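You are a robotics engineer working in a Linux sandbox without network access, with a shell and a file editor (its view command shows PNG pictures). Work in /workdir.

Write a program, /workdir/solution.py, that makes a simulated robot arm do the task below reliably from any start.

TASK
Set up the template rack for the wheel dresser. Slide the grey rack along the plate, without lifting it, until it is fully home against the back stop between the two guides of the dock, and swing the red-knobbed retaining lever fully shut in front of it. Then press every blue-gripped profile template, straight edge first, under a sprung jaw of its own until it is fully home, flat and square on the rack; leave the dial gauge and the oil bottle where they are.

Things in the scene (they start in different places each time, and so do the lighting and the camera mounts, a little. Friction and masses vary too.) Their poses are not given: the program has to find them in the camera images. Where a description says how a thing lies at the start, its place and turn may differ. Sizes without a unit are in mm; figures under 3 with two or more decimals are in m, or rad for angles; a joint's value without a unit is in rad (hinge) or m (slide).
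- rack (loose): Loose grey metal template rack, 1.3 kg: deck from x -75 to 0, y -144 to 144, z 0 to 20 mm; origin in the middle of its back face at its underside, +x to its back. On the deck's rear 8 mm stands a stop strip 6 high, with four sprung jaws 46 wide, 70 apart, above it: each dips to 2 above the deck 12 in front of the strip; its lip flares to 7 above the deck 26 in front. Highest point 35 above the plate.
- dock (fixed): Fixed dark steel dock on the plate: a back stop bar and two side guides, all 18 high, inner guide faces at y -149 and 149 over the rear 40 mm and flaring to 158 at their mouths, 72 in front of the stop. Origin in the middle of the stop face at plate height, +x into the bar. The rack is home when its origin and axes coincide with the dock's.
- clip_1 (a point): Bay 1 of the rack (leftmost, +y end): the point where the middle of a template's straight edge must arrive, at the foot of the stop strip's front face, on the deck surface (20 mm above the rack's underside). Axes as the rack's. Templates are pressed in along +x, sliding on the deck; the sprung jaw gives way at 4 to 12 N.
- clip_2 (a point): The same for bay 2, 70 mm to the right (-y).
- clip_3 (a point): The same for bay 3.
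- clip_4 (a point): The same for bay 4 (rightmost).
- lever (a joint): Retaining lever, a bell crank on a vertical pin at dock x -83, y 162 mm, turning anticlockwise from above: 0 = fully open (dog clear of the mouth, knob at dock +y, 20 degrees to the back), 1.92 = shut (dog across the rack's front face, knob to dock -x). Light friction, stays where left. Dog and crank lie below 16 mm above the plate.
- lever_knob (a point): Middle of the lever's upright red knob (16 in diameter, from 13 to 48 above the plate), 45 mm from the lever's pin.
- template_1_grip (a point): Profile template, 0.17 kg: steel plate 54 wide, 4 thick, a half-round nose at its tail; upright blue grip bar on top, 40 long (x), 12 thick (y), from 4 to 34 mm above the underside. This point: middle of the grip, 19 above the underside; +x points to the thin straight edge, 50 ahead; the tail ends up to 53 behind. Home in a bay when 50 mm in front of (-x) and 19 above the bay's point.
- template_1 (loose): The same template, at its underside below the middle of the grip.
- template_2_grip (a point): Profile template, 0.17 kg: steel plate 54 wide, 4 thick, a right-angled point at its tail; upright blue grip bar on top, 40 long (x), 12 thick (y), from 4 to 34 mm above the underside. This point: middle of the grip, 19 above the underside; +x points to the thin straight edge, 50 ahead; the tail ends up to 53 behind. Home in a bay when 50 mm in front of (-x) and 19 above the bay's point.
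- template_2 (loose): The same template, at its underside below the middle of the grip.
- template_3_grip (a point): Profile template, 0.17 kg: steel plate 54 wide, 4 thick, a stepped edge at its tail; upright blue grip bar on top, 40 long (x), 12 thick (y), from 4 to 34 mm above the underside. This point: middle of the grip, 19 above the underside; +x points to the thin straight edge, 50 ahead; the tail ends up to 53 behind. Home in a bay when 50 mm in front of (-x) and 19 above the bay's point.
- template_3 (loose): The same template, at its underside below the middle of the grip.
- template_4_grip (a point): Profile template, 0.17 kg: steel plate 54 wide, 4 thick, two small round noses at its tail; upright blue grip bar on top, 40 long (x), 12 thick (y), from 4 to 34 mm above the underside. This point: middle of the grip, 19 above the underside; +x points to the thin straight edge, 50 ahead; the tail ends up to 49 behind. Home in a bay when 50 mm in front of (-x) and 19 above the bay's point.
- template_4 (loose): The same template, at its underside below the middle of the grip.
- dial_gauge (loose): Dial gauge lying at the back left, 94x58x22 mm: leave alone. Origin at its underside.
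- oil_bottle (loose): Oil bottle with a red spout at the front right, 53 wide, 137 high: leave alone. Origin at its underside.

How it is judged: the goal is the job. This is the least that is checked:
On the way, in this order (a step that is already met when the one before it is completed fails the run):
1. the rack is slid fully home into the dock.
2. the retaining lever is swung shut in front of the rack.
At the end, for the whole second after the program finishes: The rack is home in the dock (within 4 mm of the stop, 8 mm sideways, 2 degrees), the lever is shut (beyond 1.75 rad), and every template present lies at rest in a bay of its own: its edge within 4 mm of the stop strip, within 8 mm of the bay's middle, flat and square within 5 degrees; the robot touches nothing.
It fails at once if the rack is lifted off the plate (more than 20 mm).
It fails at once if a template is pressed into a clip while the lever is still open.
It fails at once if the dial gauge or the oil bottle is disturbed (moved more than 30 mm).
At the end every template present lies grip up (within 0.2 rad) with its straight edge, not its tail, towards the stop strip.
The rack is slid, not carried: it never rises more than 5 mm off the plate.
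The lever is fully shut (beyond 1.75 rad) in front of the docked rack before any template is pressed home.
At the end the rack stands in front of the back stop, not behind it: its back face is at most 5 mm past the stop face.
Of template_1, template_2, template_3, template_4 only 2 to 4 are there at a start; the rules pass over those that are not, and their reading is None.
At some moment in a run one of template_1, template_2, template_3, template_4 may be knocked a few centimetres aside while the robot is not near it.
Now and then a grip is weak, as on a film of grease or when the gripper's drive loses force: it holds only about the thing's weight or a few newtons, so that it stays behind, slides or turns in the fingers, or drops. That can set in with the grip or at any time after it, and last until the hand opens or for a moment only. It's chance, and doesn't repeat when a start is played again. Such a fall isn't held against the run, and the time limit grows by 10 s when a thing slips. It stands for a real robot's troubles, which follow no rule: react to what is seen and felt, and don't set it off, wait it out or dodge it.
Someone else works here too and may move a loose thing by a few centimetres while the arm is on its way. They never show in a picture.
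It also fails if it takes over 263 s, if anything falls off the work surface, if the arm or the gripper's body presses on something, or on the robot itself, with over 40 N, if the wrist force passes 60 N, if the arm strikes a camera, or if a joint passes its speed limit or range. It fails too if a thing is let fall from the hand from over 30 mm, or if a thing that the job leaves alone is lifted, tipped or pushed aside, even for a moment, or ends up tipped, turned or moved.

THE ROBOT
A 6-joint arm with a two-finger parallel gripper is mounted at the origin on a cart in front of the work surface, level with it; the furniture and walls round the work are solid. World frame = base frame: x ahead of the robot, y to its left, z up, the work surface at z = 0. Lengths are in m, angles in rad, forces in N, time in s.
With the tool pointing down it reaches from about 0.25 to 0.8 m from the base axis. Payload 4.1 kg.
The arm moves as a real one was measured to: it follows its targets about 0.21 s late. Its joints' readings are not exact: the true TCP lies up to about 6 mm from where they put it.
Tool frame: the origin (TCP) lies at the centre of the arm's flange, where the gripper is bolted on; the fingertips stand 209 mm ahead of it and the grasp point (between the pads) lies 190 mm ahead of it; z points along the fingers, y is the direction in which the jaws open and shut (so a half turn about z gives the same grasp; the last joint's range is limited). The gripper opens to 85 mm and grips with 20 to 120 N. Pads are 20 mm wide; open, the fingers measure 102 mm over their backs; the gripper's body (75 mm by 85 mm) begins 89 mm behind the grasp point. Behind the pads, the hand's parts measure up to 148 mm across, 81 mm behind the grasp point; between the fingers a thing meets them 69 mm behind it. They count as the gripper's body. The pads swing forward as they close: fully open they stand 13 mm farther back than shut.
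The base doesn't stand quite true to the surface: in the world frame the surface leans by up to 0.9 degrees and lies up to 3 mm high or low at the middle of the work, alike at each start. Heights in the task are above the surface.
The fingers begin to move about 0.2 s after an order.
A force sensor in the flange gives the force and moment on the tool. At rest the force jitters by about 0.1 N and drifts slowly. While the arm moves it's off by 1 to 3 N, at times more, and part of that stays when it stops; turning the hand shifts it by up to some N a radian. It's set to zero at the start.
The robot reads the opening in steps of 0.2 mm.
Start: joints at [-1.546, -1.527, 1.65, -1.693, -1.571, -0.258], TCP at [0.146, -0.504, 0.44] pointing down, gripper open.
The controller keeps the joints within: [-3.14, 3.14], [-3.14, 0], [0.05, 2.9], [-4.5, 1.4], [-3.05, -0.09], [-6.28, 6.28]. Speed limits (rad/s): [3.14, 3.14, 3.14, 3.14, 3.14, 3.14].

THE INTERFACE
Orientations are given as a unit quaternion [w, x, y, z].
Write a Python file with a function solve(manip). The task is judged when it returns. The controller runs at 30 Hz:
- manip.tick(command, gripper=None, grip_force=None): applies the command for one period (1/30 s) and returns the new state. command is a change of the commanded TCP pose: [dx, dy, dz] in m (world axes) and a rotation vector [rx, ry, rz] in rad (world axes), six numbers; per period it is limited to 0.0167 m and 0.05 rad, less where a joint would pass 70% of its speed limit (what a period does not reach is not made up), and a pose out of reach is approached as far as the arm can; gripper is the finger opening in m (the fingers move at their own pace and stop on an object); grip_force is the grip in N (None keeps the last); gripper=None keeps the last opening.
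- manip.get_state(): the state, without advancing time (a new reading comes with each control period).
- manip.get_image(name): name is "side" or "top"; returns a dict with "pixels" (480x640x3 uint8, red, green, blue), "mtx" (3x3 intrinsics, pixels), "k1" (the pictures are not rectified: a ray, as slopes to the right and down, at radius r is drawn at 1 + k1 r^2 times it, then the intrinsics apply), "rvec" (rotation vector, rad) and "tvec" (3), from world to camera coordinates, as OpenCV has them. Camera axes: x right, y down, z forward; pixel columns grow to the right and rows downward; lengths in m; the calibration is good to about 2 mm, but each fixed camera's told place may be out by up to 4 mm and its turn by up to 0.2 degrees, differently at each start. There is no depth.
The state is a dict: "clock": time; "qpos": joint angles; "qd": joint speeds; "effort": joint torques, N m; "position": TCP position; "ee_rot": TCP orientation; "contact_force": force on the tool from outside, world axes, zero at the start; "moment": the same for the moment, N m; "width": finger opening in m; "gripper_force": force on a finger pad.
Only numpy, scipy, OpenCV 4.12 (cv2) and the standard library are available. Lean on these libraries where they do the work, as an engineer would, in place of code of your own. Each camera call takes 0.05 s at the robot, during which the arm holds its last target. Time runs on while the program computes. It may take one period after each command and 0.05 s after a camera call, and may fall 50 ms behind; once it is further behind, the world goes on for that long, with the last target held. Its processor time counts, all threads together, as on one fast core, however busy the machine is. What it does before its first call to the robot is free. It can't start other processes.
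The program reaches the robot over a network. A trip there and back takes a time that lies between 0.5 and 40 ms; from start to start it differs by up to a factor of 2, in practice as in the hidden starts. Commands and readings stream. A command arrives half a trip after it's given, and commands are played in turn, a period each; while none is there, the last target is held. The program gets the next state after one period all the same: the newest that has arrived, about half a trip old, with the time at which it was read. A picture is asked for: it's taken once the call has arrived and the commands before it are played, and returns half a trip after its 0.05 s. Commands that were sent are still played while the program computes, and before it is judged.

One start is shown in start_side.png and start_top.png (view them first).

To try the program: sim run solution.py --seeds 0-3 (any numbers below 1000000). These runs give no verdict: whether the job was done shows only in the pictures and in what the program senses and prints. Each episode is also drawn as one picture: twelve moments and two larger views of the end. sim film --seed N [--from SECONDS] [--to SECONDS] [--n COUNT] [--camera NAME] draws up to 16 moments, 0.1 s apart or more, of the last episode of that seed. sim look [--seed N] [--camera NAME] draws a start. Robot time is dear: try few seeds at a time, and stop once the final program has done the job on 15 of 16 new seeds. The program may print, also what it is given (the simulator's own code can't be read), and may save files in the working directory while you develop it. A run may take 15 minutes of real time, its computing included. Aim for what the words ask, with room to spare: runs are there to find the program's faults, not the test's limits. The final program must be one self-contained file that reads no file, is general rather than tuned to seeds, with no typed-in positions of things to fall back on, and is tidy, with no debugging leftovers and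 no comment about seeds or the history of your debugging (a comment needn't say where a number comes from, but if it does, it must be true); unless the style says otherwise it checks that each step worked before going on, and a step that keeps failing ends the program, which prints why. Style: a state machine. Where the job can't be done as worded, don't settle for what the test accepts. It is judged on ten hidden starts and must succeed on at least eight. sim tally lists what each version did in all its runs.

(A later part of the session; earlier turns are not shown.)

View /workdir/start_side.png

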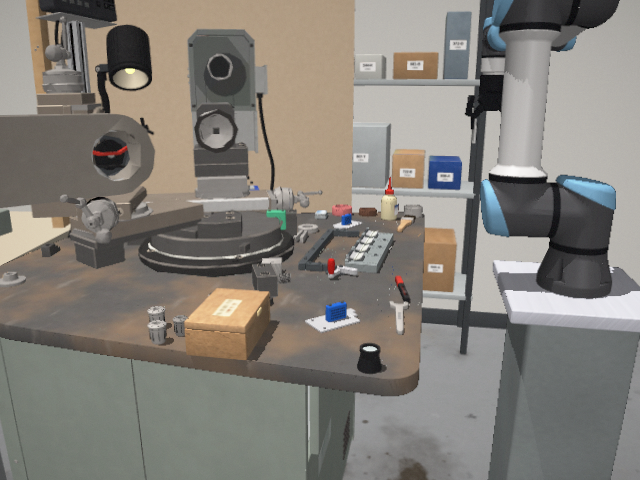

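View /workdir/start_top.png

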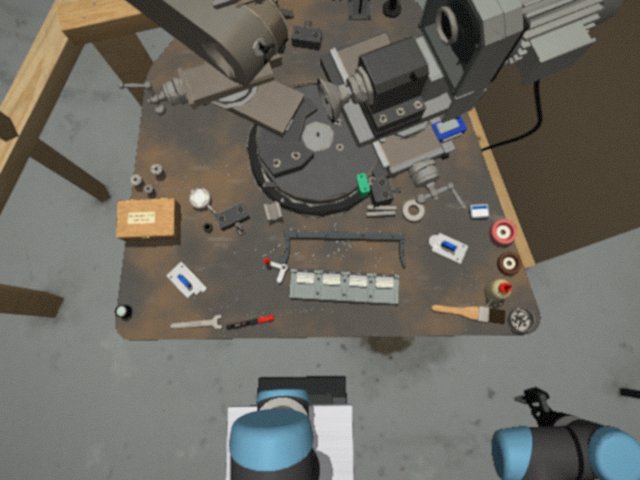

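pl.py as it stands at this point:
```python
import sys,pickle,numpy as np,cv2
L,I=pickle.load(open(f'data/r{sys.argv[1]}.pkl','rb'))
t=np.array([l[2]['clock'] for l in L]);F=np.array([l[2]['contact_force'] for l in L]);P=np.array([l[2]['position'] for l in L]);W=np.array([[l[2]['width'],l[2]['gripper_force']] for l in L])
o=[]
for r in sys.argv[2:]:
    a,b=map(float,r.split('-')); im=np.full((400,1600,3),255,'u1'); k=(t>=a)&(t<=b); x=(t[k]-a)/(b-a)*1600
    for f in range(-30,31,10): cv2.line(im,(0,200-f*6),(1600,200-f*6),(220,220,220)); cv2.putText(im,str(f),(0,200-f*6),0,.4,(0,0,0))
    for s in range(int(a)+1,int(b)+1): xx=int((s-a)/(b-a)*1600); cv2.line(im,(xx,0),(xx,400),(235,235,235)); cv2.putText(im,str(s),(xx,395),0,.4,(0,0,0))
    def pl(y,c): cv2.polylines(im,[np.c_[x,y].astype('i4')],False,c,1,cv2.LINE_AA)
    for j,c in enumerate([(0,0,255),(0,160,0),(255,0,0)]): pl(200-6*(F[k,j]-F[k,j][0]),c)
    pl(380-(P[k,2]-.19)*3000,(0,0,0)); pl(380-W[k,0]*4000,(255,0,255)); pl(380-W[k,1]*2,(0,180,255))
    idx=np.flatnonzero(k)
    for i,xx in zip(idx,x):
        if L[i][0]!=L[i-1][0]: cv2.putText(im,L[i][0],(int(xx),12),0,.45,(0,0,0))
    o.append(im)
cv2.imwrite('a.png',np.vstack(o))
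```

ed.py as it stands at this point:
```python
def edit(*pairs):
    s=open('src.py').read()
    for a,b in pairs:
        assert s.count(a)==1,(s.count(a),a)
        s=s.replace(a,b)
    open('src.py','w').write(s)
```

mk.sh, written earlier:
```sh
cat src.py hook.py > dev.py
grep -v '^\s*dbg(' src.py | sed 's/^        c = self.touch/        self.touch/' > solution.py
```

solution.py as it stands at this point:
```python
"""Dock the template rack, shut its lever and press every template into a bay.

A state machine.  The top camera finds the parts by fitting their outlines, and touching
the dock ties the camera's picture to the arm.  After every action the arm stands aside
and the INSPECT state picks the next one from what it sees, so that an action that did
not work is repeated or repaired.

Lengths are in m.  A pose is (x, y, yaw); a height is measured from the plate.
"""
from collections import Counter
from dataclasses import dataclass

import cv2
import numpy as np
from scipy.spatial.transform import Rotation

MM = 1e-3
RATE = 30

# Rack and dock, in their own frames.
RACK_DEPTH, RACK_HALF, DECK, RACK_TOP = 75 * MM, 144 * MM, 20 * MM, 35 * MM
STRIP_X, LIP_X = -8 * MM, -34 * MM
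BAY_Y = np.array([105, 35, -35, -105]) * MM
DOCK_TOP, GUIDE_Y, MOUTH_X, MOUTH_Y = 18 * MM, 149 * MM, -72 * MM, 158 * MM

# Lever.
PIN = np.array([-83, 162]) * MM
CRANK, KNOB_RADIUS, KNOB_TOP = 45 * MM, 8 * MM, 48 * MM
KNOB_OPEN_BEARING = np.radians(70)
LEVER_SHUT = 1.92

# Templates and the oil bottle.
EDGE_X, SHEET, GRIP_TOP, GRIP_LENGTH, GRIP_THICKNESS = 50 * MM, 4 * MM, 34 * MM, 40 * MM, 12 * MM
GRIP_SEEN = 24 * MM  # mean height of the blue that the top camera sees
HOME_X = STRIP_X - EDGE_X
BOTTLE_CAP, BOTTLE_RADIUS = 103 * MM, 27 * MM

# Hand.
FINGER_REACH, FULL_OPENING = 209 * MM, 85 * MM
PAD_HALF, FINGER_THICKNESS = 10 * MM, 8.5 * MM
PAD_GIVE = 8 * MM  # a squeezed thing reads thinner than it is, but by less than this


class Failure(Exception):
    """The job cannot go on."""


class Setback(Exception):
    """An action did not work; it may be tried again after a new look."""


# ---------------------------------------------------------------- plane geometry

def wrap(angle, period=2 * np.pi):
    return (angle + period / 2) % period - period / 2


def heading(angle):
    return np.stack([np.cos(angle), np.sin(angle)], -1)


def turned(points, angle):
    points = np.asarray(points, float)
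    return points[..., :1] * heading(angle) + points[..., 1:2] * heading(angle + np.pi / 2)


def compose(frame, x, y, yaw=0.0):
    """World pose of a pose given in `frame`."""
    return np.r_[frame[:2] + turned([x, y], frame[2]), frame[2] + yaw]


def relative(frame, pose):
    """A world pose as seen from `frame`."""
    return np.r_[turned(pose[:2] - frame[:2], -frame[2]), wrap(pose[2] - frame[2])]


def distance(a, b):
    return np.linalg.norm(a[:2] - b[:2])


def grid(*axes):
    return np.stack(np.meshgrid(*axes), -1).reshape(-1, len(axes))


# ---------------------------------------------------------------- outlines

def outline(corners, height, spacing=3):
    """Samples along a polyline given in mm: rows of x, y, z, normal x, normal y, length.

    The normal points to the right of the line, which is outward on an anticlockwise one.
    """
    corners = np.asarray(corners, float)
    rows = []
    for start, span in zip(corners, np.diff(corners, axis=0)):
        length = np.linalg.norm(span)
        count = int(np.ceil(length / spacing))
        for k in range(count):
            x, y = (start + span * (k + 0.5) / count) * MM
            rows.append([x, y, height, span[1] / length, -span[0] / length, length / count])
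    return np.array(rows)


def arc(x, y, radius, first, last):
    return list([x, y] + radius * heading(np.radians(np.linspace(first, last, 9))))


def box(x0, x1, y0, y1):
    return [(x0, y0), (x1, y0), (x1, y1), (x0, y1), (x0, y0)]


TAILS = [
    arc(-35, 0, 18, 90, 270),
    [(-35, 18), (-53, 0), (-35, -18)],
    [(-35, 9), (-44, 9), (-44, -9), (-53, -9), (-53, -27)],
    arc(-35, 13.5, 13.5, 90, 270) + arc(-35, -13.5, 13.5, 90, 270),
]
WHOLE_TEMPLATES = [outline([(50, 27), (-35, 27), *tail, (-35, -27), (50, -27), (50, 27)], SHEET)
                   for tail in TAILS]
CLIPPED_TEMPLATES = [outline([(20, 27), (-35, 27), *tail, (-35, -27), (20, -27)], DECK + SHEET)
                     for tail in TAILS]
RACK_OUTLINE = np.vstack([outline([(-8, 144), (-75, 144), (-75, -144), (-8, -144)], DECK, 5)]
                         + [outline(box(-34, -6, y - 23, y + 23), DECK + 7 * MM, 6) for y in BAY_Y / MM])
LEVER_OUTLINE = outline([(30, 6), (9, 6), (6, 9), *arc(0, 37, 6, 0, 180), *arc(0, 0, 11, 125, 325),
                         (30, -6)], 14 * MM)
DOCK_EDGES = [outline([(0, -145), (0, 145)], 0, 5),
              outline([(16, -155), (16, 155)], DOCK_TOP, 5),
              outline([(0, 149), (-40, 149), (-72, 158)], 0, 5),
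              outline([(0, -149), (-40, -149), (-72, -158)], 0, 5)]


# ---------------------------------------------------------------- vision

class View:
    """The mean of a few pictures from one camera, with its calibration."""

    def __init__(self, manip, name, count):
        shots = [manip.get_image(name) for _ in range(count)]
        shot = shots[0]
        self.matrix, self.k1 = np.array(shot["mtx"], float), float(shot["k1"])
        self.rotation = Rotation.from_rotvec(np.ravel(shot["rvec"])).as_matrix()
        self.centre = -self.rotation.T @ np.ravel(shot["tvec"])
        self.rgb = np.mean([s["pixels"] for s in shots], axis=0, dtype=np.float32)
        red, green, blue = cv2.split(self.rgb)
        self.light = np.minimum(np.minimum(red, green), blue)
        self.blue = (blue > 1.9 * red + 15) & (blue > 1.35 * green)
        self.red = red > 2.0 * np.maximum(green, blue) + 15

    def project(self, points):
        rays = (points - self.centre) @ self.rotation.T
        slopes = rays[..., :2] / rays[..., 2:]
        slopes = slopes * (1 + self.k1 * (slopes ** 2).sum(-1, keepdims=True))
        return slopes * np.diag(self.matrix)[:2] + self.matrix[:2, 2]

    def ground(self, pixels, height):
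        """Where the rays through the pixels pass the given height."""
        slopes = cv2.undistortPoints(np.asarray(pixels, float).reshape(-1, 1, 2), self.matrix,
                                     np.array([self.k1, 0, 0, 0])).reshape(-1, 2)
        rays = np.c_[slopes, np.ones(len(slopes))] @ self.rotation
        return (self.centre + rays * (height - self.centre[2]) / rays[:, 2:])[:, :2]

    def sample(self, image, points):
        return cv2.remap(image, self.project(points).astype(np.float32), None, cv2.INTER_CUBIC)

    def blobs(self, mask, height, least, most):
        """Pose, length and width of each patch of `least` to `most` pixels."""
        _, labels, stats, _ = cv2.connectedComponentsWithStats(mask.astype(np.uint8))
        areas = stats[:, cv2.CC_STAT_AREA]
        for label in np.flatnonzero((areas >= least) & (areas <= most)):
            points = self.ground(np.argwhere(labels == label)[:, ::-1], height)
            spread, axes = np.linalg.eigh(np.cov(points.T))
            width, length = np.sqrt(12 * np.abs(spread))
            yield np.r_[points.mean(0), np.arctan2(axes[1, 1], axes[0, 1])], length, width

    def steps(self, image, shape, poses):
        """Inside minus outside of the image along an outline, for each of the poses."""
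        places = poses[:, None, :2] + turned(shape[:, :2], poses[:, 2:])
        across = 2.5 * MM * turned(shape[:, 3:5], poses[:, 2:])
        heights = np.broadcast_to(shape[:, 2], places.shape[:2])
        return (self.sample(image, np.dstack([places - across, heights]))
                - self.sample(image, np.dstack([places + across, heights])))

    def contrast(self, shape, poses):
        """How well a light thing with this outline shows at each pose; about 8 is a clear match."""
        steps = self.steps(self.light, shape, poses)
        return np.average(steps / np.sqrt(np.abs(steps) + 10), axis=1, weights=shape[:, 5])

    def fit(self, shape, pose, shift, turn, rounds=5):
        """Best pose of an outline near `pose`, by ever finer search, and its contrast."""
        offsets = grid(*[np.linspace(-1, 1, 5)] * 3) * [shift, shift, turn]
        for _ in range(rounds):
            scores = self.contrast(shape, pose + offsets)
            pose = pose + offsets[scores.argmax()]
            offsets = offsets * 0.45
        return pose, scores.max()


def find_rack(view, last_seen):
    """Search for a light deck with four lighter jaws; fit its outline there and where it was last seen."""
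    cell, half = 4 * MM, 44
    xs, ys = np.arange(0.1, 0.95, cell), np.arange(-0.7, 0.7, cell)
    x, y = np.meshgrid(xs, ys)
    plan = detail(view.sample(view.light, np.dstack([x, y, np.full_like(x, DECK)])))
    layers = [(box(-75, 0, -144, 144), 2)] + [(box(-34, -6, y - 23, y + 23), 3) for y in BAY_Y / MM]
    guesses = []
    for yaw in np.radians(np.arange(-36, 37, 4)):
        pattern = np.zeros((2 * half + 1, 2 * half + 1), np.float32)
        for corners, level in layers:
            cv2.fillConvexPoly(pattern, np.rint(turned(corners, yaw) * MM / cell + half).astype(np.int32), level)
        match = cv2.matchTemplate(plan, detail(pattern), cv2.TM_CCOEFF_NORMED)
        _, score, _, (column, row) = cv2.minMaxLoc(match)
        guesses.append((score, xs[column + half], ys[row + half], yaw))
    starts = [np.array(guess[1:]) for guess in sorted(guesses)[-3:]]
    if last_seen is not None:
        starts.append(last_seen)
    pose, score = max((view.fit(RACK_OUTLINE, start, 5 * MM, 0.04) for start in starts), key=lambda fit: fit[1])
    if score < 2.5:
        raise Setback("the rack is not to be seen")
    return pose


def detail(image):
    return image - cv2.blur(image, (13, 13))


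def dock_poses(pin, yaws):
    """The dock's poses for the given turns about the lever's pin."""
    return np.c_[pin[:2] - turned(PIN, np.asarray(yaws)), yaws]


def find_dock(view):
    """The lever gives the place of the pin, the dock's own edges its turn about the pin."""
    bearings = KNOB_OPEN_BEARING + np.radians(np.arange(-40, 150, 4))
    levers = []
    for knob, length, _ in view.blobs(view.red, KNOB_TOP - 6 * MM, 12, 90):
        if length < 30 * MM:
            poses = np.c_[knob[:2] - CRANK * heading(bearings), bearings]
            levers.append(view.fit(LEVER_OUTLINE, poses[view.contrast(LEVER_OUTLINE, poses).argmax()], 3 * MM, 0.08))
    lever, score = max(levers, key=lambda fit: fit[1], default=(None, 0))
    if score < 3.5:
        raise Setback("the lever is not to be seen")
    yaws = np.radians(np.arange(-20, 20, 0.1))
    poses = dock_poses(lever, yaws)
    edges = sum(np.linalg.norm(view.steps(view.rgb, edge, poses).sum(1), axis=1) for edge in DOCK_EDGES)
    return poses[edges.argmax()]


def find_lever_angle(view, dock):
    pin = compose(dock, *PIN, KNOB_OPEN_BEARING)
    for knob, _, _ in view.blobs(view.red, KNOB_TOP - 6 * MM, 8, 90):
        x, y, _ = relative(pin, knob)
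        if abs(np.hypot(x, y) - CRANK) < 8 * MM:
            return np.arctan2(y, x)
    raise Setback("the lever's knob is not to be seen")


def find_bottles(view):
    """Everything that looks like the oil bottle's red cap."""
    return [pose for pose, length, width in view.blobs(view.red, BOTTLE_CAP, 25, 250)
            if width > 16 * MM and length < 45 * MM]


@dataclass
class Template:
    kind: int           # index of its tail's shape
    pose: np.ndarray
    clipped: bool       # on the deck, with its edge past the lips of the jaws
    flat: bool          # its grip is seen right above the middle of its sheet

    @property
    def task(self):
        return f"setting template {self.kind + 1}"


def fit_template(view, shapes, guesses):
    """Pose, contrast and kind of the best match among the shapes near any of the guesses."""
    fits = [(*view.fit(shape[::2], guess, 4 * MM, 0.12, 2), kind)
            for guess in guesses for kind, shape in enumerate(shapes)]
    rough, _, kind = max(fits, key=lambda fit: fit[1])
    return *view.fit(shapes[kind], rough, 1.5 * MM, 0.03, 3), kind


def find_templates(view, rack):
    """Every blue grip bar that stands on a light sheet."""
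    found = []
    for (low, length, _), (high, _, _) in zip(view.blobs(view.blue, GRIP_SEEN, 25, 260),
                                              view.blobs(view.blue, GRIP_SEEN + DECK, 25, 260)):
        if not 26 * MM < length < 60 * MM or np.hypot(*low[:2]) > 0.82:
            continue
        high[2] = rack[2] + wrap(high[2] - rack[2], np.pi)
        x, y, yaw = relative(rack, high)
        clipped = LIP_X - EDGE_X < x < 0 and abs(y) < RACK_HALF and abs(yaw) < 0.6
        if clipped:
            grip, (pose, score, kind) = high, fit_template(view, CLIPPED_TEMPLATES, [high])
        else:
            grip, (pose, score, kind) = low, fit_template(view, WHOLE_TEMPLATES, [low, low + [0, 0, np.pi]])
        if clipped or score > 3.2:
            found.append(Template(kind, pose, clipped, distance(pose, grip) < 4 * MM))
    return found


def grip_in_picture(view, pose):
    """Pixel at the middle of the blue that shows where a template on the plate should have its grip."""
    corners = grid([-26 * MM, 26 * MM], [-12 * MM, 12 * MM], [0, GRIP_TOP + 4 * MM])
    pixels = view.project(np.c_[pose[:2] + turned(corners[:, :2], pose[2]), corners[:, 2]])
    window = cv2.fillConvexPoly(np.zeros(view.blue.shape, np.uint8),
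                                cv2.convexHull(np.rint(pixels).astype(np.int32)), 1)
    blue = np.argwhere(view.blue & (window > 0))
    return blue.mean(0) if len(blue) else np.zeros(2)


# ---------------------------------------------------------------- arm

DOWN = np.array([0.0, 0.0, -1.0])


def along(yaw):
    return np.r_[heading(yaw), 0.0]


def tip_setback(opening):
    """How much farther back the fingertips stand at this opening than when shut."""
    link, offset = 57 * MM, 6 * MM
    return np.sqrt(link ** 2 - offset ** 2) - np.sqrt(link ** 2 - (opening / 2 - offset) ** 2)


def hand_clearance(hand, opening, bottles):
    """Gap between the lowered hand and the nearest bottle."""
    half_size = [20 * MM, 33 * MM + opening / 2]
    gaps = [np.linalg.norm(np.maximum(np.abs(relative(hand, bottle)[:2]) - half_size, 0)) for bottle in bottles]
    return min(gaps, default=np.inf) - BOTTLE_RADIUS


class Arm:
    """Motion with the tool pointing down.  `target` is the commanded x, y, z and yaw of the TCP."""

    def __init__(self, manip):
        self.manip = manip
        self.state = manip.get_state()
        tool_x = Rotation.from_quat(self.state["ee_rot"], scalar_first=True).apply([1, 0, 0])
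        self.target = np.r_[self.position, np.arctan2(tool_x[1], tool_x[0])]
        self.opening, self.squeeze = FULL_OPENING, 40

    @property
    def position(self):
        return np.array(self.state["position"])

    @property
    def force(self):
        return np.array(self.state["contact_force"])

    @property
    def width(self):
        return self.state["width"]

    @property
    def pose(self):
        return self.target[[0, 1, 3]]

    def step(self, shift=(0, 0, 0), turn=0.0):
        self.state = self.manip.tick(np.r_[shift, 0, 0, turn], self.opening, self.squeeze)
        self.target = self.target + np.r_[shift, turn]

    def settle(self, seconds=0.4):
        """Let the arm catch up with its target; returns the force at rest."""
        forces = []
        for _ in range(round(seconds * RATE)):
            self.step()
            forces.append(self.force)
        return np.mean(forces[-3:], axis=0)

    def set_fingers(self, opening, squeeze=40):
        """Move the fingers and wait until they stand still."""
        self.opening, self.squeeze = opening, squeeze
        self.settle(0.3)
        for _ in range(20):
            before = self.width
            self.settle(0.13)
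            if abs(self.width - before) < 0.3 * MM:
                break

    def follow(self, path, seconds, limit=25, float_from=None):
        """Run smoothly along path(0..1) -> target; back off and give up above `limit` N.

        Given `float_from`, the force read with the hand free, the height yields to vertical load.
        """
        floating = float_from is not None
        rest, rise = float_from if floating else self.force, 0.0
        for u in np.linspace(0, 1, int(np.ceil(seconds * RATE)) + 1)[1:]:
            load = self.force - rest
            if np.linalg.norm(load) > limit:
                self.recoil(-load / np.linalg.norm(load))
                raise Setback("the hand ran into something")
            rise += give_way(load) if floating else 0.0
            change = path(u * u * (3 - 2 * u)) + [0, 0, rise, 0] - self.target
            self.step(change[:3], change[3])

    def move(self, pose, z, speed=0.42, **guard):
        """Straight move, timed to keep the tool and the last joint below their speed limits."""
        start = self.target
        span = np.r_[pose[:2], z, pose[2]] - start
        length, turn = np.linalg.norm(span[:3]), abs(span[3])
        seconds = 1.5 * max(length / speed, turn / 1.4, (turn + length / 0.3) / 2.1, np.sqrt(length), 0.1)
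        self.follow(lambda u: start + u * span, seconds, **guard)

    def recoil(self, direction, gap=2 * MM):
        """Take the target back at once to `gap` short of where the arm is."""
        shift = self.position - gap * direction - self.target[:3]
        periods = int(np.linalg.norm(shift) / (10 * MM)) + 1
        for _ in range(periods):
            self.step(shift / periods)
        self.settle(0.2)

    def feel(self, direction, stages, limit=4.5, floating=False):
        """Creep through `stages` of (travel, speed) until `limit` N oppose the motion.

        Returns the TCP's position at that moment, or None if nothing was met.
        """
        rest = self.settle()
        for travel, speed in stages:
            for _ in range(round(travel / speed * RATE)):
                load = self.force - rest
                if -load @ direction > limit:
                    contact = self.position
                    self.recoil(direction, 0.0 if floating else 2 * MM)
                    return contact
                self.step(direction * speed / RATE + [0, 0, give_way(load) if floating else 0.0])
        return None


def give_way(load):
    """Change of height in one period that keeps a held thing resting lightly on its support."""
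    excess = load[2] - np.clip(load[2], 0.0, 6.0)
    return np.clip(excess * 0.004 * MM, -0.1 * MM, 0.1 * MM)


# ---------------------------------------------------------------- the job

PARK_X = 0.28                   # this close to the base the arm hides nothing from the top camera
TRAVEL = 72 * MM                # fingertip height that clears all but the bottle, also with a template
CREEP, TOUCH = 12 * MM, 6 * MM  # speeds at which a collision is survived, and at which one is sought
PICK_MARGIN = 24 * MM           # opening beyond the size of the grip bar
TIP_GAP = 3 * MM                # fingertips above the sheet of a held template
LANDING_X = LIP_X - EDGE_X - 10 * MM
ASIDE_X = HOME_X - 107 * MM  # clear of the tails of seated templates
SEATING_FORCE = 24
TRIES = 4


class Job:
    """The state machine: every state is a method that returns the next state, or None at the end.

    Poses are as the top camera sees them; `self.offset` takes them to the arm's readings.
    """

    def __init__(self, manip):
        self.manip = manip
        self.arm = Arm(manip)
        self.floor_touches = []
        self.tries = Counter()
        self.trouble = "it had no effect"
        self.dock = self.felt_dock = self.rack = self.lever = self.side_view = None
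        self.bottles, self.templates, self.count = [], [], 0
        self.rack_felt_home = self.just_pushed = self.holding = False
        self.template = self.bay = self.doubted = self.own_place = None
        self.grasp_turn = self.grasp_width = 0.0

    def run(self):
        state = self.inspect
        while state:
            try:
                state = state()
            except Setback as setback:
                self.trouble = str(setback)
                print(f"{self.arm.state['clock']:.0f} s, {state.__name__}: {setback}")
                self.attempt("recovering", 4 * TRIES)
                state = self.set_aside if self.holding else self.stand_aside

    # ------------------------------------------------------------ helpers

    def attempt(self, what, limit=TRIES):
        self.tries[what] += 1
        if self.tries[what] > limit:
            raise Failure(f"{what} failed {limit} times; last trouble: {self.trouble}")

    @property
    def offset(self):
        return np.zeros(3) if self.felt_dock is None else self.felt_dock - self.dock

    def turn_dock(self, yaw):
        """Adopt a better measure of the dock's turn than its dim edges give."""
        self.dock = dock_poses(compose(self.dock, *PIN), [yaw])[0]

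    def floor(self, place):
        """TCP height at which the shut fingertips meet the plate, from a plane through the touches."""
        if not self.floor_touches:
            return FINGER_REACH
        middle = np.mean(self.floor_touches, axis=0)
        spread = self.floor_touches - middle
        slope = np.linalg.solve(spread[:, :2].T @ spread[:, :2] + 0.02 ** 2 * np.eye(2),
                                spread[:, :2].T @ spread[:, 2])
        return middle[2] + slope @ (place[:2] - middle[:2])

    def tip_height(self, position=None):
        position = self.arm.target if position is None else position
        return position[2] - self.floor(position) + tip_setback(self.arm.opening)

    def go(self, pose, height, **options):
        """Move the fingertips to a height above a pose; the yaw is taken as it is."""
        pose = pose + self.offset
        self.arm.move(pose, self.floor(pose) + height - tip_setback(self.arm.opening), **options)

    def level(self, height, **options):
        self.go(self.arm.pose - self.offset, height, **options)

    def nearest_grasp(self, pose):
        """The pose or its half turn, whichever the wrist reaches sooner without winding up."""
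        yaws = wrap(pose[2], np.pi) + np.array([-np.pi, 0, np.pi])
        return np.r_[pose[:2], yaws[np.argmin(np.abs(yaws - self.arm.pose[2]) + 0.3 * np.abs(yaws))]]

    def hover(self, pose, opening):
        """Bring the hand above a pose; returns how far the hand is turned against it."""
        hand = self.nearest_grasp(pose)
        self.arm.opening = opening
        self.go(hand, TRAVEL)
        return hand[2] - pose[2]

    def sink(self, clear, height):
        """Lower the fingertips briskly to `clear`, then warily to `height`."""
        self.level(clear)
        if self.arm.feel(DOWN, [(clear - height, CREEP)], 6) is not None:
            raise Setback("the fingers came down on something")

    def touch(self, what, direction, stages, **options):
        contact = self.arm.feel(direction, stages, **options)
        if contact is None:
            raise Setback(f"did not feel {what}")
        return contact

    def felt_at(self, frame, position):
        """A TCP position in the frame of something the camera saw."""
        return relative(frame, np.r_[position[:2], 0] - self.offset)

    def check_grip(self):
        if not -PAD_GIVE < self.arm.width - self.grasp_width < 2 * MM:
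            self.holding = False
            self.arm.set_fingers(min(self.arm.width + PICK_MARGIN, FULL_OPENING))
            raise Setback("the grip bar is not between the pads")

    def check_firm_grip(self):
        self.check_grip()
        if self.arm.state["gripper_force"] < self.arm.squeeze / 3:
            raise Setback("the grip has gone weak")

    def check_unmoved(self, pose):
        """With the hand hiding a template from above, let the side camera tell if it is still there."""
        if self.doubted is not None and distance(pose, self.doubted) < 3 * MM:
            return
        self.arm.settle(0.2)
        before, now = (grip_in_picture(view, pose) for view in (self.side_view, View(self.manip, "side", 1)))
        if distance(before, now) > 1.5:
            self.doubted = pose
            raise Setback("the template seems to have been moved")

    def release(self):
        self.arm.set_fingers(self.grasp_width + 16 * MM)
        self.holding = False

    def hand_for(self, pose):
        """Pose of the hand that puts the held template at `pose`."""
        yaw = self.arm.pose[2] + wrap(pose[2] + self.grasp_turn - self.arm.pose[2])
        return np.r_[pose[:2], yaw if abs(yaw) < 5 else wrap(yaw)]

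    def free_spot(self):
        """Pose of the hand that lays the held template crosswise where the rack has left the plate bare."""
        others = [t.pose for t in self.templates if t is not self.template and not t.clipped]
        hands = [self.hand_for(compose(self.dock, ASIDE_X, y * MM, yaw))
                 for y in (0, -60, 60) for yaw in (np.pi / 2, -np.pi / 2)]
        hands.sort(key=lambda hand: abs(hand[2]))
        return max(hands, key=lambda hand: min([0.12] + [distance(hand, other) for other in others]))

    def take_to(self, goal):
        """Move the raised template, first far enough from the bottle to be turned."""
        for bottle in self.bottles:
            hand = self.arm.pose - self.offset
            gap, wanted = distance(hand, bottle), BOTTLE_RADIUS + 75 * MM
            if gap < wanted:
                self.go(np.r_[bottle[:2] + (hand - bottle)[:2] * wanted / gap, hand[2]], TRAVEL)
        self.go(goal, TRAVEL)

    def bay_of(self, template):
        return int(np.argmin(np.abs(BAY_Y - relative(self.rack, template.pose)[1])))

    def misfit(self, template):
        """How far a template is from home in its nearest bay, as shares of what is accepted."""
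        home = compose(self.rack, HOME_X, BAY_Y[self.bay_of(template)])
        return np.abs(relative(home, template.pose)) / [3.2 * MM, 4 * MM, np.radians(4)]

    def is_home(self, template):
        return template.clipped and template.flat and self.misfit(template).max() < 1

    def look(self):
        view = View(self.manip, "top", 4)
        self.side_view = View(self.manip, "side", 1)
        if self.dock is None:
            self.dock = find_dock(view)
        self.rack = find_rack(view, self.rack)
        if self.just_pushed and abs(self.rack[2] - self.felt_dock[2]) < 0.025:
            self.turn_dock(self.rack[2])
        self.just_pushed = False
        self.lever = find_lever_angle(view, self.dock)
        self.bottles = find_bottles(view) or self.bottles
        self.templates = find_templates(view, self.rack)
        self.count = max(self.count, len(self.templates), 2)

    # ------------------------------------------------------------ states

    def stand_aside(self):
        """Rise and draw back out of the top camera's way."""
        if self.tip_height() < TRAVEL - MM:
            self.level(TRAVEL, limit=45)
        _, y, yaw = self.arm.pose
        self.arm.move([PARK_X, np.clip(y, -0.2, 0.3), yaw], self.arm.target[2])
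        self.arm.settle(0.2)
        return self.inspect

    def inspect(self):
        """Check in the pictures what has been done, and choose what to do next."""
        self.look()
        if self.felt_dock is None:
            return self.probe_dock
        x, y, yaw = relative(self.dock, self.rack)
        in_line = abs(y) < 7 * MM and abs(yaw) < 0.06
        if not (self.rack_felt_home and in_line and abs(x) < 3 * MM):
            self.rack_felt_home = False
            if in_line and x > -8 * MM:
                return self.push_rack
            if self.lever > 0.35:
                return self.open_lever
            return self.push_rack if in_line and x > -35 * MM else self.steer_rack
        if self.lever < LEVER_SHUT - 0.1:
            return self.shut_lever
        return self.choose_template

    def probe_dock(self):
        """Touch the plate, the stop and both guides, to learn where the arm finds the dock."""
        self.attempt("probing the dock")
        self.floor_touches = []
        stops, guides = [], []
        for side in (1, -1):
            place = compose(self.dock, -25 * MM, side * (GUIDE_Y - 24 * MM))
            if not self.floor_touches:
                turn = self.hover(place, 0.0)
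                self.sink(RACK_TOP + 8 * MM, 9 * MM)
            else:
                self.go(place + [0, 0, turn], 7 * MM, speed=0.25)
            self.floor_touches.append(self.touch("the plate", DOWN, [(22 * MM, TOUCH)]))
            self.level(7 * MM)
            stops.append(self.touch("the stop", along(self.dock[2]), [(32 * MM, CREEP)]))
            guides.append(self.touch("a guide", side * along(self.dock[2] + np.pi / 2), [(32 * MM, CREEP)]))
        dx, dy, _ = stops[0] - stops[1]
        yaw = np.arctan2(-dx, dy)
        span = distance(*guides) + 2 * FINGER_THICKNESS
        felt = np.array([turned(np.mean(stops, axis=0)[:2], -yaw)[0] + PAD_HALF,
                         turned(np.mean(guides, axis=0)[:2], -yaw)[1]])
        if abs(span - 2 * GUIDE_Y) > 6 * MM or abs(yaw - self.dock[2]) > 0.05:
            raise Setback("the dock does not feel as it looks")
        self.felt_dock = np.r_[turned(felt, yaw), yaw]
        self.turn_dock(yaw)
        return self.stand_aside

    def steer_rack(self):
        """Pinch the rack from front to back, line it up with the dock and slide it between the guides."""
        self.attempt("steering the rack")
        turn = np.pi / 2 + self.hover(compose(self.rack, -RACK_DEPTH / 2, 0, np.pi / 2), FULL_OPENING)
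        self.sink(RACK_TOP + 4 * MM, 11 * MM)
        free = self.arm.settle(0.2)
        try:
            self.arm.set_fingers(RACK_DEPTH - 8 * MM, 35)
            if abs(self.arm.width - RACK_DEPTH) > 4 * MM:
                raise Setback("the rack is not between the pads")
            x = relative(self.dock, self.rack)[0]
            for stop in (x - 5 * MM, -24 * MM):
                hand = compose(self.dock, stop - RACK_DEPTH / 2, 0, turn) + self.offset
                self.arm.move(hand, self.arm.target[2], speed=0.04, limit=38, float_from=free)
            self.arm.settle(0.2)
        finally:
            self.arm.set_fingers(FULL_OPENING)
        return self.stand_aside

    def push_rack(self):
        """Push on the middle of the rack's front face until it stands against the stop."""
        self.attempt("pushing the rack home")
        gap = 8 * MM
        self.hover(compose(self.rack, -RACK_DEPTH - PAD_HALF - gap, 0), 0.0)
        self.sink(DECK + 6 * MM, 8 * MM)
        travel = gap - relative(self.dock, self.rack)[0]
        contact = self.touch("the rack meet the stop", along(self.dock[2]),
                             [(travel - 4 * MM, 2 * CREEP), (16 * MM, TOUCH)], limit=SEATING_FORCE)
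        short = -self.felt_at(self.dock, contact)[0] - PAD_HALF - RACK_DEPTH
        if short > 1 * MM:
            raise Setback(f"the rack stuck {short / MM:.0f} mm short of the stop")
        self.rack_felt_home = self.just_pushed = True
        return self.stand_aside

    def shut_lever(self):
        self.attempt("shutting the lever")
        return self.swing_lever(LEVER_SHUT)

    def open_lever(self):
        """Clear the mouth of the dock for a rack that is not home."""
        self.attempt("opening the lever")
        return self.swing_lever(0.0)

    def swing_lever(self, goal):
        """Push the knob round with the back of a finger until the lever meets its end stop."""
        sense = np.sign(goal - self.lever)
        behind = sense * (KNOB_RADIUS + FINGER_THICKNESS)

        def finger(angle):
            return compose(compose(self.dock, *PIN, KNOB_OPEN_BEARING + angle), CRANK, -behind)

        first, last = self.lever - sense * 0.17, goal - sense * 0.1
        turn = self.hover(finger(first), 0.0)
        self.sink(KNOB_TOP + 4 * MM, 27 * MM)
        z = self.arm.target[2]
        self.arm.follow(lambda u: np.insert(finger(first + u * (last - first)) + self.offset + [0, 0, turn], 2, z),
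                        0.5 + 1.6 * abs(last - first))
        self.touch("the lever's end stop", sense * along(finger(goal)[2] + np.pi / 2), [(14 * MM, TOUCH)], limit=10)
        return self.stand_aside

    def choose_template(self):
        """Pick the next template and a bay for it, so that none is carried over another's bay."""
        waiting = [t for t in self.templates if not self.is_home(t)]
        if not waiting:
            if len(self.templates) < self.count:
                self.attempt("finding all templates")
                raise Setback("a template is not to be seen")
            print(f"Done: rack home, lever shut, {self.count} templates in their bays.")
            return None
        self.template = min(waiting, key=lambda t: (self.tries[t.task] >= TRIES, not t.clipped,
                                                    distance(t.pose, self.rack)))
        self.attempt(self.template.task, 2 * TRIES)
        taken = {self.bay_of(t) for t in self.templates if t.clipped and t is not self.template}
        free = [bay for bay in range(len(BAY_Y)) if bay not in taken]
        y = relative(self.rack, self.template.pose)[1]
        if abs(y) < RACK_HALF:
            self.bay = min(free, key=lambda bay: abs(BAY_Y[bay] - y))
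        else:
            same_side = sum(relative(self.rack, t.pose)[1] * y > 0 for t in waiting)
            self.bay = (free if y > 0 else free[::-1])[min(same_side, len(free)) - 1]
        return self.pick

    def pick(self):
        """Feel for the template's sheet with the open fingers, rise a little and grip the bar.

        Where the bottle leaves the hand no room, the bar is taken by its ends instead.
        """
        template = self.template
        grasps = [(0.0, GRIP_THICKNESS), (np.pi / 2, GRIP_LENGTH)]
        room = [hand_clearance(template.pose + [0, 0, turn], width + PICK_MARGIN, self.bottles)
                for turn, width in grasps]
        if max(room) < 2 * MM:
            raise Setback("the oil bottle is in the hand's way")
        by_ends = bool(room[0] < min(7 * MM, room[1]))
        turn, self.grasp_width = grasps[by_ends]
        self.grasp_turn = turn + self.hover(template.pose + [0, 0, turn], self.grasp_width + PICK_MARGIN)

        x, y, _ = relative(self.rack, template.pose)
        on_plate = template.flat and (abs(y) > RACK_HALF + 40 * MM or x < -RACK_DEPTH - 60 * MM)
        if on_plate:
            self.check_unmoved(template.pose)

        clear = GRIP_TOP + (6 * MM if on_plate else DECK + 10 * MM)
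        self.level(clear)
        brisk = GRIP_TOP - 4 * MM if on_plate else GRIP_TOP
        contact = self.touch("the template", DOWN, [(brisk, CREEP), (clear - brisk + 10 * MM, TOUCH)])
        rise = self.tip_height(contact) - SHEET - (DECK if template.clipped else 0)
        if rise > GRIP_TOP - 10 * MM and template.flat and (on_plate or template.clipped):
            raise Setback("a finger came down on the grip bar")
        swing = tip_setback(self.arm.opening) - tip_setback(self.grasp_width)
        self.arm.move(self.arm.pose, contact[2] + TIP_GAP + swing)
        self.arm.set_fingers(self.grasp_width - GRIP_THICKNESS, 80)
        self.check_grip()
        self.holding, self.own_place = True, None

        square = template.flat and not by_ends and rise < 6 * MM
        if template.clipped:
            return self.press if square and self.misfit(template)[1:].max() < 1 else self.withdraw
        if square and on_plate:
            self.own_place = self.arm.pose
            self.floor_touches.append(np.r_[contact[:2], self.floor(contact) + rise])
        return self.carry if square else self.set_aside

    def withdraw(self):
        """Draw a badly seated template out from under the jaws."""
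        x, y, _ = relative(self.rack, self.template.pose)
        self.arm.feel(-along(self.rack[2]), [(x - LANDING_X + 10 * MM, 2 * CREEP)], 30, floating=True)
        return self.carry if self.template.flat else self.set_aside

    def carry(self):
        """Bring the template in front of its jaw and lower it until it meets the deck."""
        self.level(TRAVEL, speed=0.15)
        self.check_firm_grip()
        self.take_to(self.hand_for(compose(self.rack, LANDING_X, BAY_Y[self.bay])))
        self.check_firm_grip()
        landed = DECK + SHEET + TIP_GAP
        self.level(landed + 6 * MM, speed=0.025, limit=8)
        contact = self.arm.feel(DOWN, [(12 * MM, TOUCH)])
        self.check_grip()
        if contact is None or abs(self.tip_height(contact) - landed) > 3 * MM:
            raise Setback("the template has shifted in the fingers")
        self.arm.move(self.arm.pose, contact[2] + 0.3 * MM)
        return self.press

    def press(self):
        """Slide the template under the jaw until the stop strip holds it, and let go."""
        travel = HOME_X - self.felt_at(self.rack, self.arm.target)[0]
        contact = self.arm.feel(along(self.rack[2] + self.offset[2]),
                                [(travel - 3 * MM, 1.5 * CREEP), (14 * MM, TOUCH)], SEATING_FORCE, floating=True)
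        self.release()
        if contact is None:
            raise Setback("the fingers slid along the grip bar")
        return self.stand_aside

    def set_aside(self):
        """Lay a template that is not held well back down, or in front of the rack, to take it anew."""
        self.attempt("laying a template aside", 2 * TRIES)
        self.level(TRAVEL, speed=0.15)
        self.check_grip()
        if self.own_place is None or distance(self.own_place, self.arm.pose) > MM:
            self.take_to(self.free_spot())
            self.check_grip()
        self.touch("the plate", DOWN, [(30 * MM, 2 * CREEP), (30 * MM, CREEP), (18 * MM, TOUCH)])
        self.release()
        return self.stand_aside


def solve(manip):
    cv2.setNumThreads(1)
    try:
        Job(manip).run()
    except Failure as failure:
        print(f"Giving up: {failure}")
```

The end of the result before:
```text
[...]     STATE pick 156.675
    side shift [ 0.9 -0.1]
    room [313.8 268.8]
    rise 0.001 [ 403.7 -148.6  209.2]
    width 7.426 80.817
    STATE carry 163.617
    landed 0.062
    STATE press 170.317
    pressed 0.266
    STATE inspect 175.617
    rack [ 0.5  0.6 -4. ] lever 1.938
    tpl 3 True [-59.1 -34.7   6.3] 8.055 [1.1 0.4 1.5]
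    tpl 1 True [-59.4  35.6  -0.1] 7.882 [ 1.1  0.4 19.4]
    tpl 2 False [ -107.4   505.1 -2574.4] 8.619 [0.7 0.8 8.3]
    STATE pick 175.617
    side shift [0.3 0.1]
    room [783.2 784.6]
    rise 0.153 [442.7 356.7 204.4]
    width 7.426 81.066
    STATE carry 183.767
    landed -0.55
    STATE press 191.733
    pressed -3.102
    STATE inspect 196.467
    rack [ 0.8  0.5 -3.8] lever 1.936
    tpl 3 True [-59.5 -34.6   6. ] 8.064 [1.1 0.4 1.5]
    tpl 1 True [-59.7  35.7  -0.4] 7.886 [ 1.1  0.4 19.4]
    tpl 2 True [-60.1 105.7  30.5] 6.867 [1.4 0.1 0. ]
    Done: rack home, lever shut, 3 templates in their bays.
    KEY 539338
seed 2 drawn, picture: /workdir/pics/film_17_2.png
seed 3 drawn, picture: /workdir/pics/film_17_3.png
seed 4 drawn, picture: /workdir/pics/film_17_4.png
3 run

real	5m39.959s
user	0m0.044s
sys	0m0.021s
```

```bash
cd /workdir; python3 pl.py 710480 56-84; cp a.png b.png; python3 pl.py 788748 66-82; cp a.png c.png; python3 pl.py 539338 176-197; python3 -c "
import cv2,numpy as np
cv2.imwrite('a.png',np.vstack([cv2.imread(f+'.png') for f in 'bca']))"
```

View /workdir/a.png

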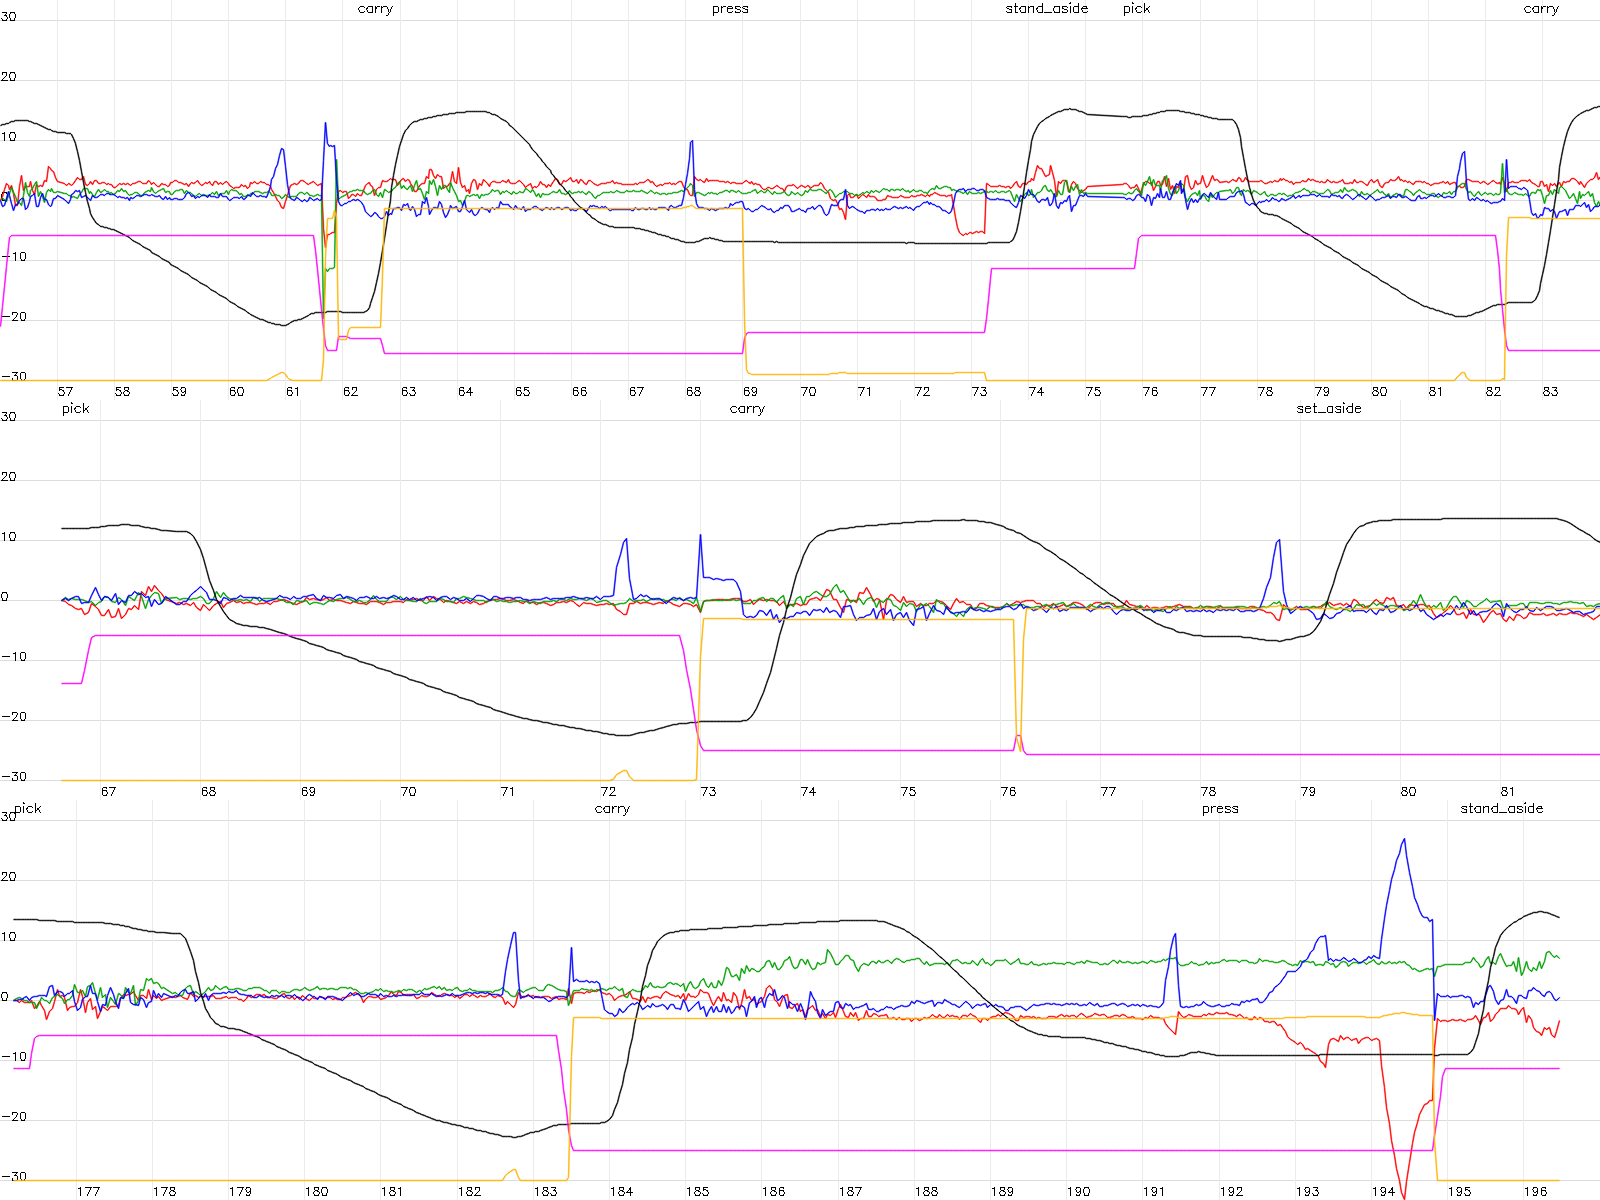

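```bash
cd /workdir; python3 - <<'E'
from ed import edit
edit(("not by_ends and rise < 6 * MM","not by_ends and rise < 3.5 * MM"),
('''            self.floor_touches.append(np.r_[contact[:2], self.floor(contact) + rise])''','''            if abs(rise) < 2 * MM:
                self.floor_touches.append(np.r_[contact[:2], self.floor(contact) + rise])'''),
("(18 * MM, TOUCH)","(24 * MM, TOUCH)"),
("[(travel - 3 * MM, 1.5 * CREEP), (14 * MM, TOUCH)]","[(travel - 6 * MM, 1.5 * CREEP), (17 * MM, TOUCH)]"),
("SEATING_FORCE = 24","SEATING_FORCE = 22"),
("(20, -27)], DECK + SHEET)","(20, -27)], DECK)"),
("if max(room) < 2 * MM:","if max(room) < 0:"),
("DOCK_TOP, GUIDE_Y, MOUTH_X, MOUTH_Y = 18 * MM, 149 * MM, -72 * MM, 158 * MM","DOCK_TOP, GUIDE_Y = 18 * MM, 149 * MM"),
('''        def finger(angle):
            return compose(compose(self.dock, *PIN, KNOB_OPEN_BEARING + angle), CRANK, -behind)
''','''        def finger(angle):
            return compose(pin + [0, 0, angle], CRANK, -behind)
'''),
('''FINGER_THICKNESS)

        def finger''','''FINGER_THICKNESS)
        pin = compose(self.dock, *PIN, KNOB_OPEN_BEARING)
        crowded = any(distance(t.pose, pin) < CRANK + 35 * MM for t in self.templates if not t.clipped)

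        def finger'''),
("KNOB_TOP + 4 * MM, 27 * MM)","KNOB_TOP + 4 * MM, GRIP_TOP + 3 * MM if crowded else 27 * MM)"),
('''        x, y, _ = relative(self.rack, self.template.pose)
        self.arm.feel''','''        x = relative(self.rack, self.template.pose)[0]
        self.arm.feel'''),
)
E
sh mk.sh; cat dev.py - > inj.py <<'E'
BOTTLE_RADIUS=.030
PLAN={775629:{('press',1):(1.5,.0135,99)},
      710480:{('carry',1):(1.35,.0135,.5),('carry',3):(1.7,.0135,.5)}}
_ct=Job.choose_template
def choose_template(self):
    if not self.tries['opening the lever'] and self.dock[2]>0:
        self.open_lever(); return self.stand_aside
    return _ct(self)
Job.choose_template=choose_template
E
time sim run inj.py --seeds 0,2 > r.log;  awk '/^seed/{p=0} /STATE shut_lever/{p=1} p||/^seed|peaks/' r.log
```

```text
seed 0: ran (191.45 s, 2.8 s of it while the program computed)
  peaks (forces smoothed over 0.04 s; joint_speed as a share of its limit): {'wrist_N': 37.22, 'joint_speed': 0.6}; upsets: ['template_1 knocked at 46.3 s']
    STATE shut_lever 44.333
    lever end [  -1.7    4.3 3124.7]
    STATE inspect 56.308
    rack [ 0.5  1.3 -1.5] lever 1.949
    tpl 3 False [-51.5 341.1  85.9] 9.419 [   -0.8    -0.3 -3057.6]
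    tpl 2 False [-118.8  416.8 -535.5] 9.1 [   0.7   -0.2 3076.4]
    tpl 0 False [-142.2 -345.7 2540.4] 8.092 [  0.7  -0.4 -41.3]
    tpl 1 False [-155.1  317.4 2243.2] 9.648 [ -0.6   0.7 -53.3]
    lever end [   -1.7    -1.  -1238.5]
    STATE inspect 67.133
    rack [0.3 1.3 1.2] lever 0.013
    tpl 3 False [-50.3 341.3  78.7] 9.431 [   -0.9    -0.4 -3048.6]
    tpl 2 False [-117.5  417.1 -538.2] 9.111 [   0.7   -0.2 3076.4]
    tpl 0 False [-143.1 -345.3 2538.6] 8.097 [  0.4  -0.3 -36. ]
    tpl 1 False [-154.1  317.8 2240.4] 9.647 [ -0.6   0.7 -53.3]
    STATE shut_lever 67.133
    lever end [  -1.7    4.3 3124.7]
    STATE inspect 78.642
    rack [ 0.5  1.3 -1.5] lever 1.949
    tpl 3 False [-51.5 341.1  85.9] 9.444 [   -0.8    -0.3 -3057.6]
    tpl 2 False [-118.8  416.8 -532.8] 9.108 [   0.4   -0.3 3089.8]
    tpl 0 False [-142.3 -345.6 2541.4] 8.079 [  0.4  -0.3 -36. ]
    tpl 1 False [-155.1  317.4 2248.7] 9.642 [ -0.8   0.8 -47.3]
    STATE pick 78.642
    side shift [ 0. -0.]
    room [690.6 714.6]
    rise 0.439 [534.5 252.6 204.6]
    width 7.426 81.049
    STATE carry 85.95
    landed 0.634
    STATE press 92.25
    INJECT ('press', 1) 93.7833
    pressed False
    98 s, press: the fingers slid along the grip bar
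    STATE inspect 99.183
    rack [ 0.5  1.  -2.3] lever 1.944
    tpl 3 True [-74.6 -34.5  23.7] 8.656 [ -1.   -1.2 -21. ]
    tpl 2 False [-119.   416.9 -529.3] 9.05 [   0.2   -0.4 3093.6]
    tpl 0 False [-142.1 -345.6 2542.2] 8.075 [  0.4  -0.3 -36. ]
    tpl 1 False [-155.4  317.5 2249.5] 9.633 [ -0.8   0.8 -47.3]
    STATE pick 99.183
    room [315.5 342.8]
    rise -0.161 [ 513.7 -123.3  227.8]
    width 7.426 80.671
    STATE press 106.2
    pressed 0.854
    STATE inspect 110.867
    rack [ 0.7  0.8 -3.6] lever 1.944
    tpl 3 True [-58.7 -34.5  10.7] 7.98 [-0.3 -0.9  3.7]
    tpl 2 False [-119.8  417.1 -530.7] 9.064 [   0.4   -0.3 3089.8]
    tpl 0 False [-141.8 -345.5 2543.5] 8.06 [  0.4  -0.3 -36. ]
    tpl 1 False [-156.   317.6 2245.3] 9.627 [ -0.6   0.7 -53.3]
    STATE pick 110.867
    side shift [ 0.  -0.1]
    room [670.2 652.8]
    rise 0.547 [431.  228.3 205.8]
    width 7.426 80.896
    STATE carry 118.558
    landed 0.276
    STATE press 125.992
    pressed 0.474
    STATE inspect 131.725
    rack [ 0.6  0.5 -3.2] lever 1.944
    tpl 1 True [-58.9  35.7  11.1] 7.81 [-0.6 -0.9  6.1]
    tpl 3 True [-58.5 -34.3  10.3] 8.06 [-0.4 -0.9  3.7]
    tpl 2 False [-119.6  417.2 -531.9] 9.098 [   0.5   -0.3 3081.6]
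    tpl 0 False [-141.8 -345.3 2540.1] 8.088 [  0.5  -0.3 -33. ]
    STATE pick 131.725
    side shift [-0.1 -0.1]
    room [ 5. 15.]
    rise 0.27 [ 447.8 -434.8  206.9]
    width 35.866 80.998
    STATE set_aside 139.6
    STATE inspect 149.1
    rack [ 0.6  0.5 -3.2] lever 1.944
    tpl 1 True [-58.9  35.7  13.5] 7.803 [-0.2 -0.9  7.4]
    tpl 3 True [-58.5 -34.3  10.3] 8.062 [-0.5 -0.9  3.7]
    tpl 2 False [-119.6  417.3 -533.7] 9.095 [   0.7   -0.2 3076.4]
    tpl 0 False [-161.5   -2.1 1576.5] 9.253 [ 0.5 -0.3  8.2]
    STATE pick 149.1
    side shift [ 0.2 -0.3]
    room [376.2 331.2]
    rise -0.239 [426.6 -91.7 208.5]
    width 7.426 80.848
    STATE carry 157.067
    landed 0.398
    STATE press 163.767
    pressed 1.259
    STATE inspect 169.633
    rack [ 1.   0.4 -1. ] lever 1.944
    tpl 0 True [ -58.  -105.2   20.3] 7.836 [  0.6  -0.2 -15.7]
    tpl 1 True [-59.2  35.8  11.3] 7.831 [-0.2 -0.8  7.4]
    tpl 3 True [-58.9 -34.    8. ] 8.064 [-0.5 -0.9  3.7]
    tpl 2 False [-119.   417.7 -533.3] 9.099 [   0.4   -0.3 3089.8]
    STATE pick 169.633
    side shift [ 0.  -0.1]
    room [761.5 767.8]
    rise 0.185 [466.9 327.9 204.7]
    width 7.426 80.857
    STATE carry 177.792
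    landed 0.258
    STATE press 183.925
    pressed -0.888
    STATE inspect 189.425
    rack [1.2 0.5 4.3] lever 1.949
    tpl 0 True [ -58.9 -104.9   19. ] 7.841 [  0.6  -0.4 -12.8]
    tpl 2 True [-58.8 105.8  24.6] 7.76 [-0.6 -0.7 -7.6]
    tpl 1 True [-59.2  36.2   6.7] 7.853 [-0.2 -0.9  6.7]
    tpl 3 True [-59.3 -33.8   3.4] 8.061 [-0.5 -0.9  3. ]
    Done: rack home, lever shut, 4 templates in their bays.
    KEY 775629
seed 2: stopped at 62.48 s: the force at the wrist passed 60 N (62.48 s, 1.17 s of it while the program computed)
  peaks (forces smoothed over 0.04 s; joint_speed as a share of its limit): {'wrist_N': 63.6, 'joint_speed': 0.51}; upsets: ['template_1 was moved 19 mm at 5.8 s', 'template_4 knocked at 55.0 s']
    STATE shut_lever 43.142
    lever end [   -1.7     3.4 -3087.5]
    STATE inspect 55.133
    rack [ 0.6  0.3 -5.6] lever 1.921
    tpl 0 False [-42.9 318.2 -42.2] 7.992 [    1.3    -0.1 -3094.3]
    tpl 2 False [ -21.8 -366.   -14. ] 7.659 [   -1.      0.8 -3138.6]
    tpl 1 False [ -112.4   436.3 -2770.1] 9.166 [ 1.1  0.7 77.2]
    tpl 3 False [-192.7  352.6 -167.8] 8.986 [   -0.3    -0.8 -3129.6]
    STATE pick 55.133
    side shift [0.1 0.1]
    room [684.8 715.3]
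    rise 4.375 [560.6 228.3 208.7]
    width 7.426 80.671
    STATE set_aside 62.025
    KEY 710480
seed 0 drawn, picture: /workdir/pics/film_19_0.png
seed 2 drawn, picture: /workdir/pics/film_19_2.png

real	6m59.778s
user	0m0.061s
sys	0m0.004s
```

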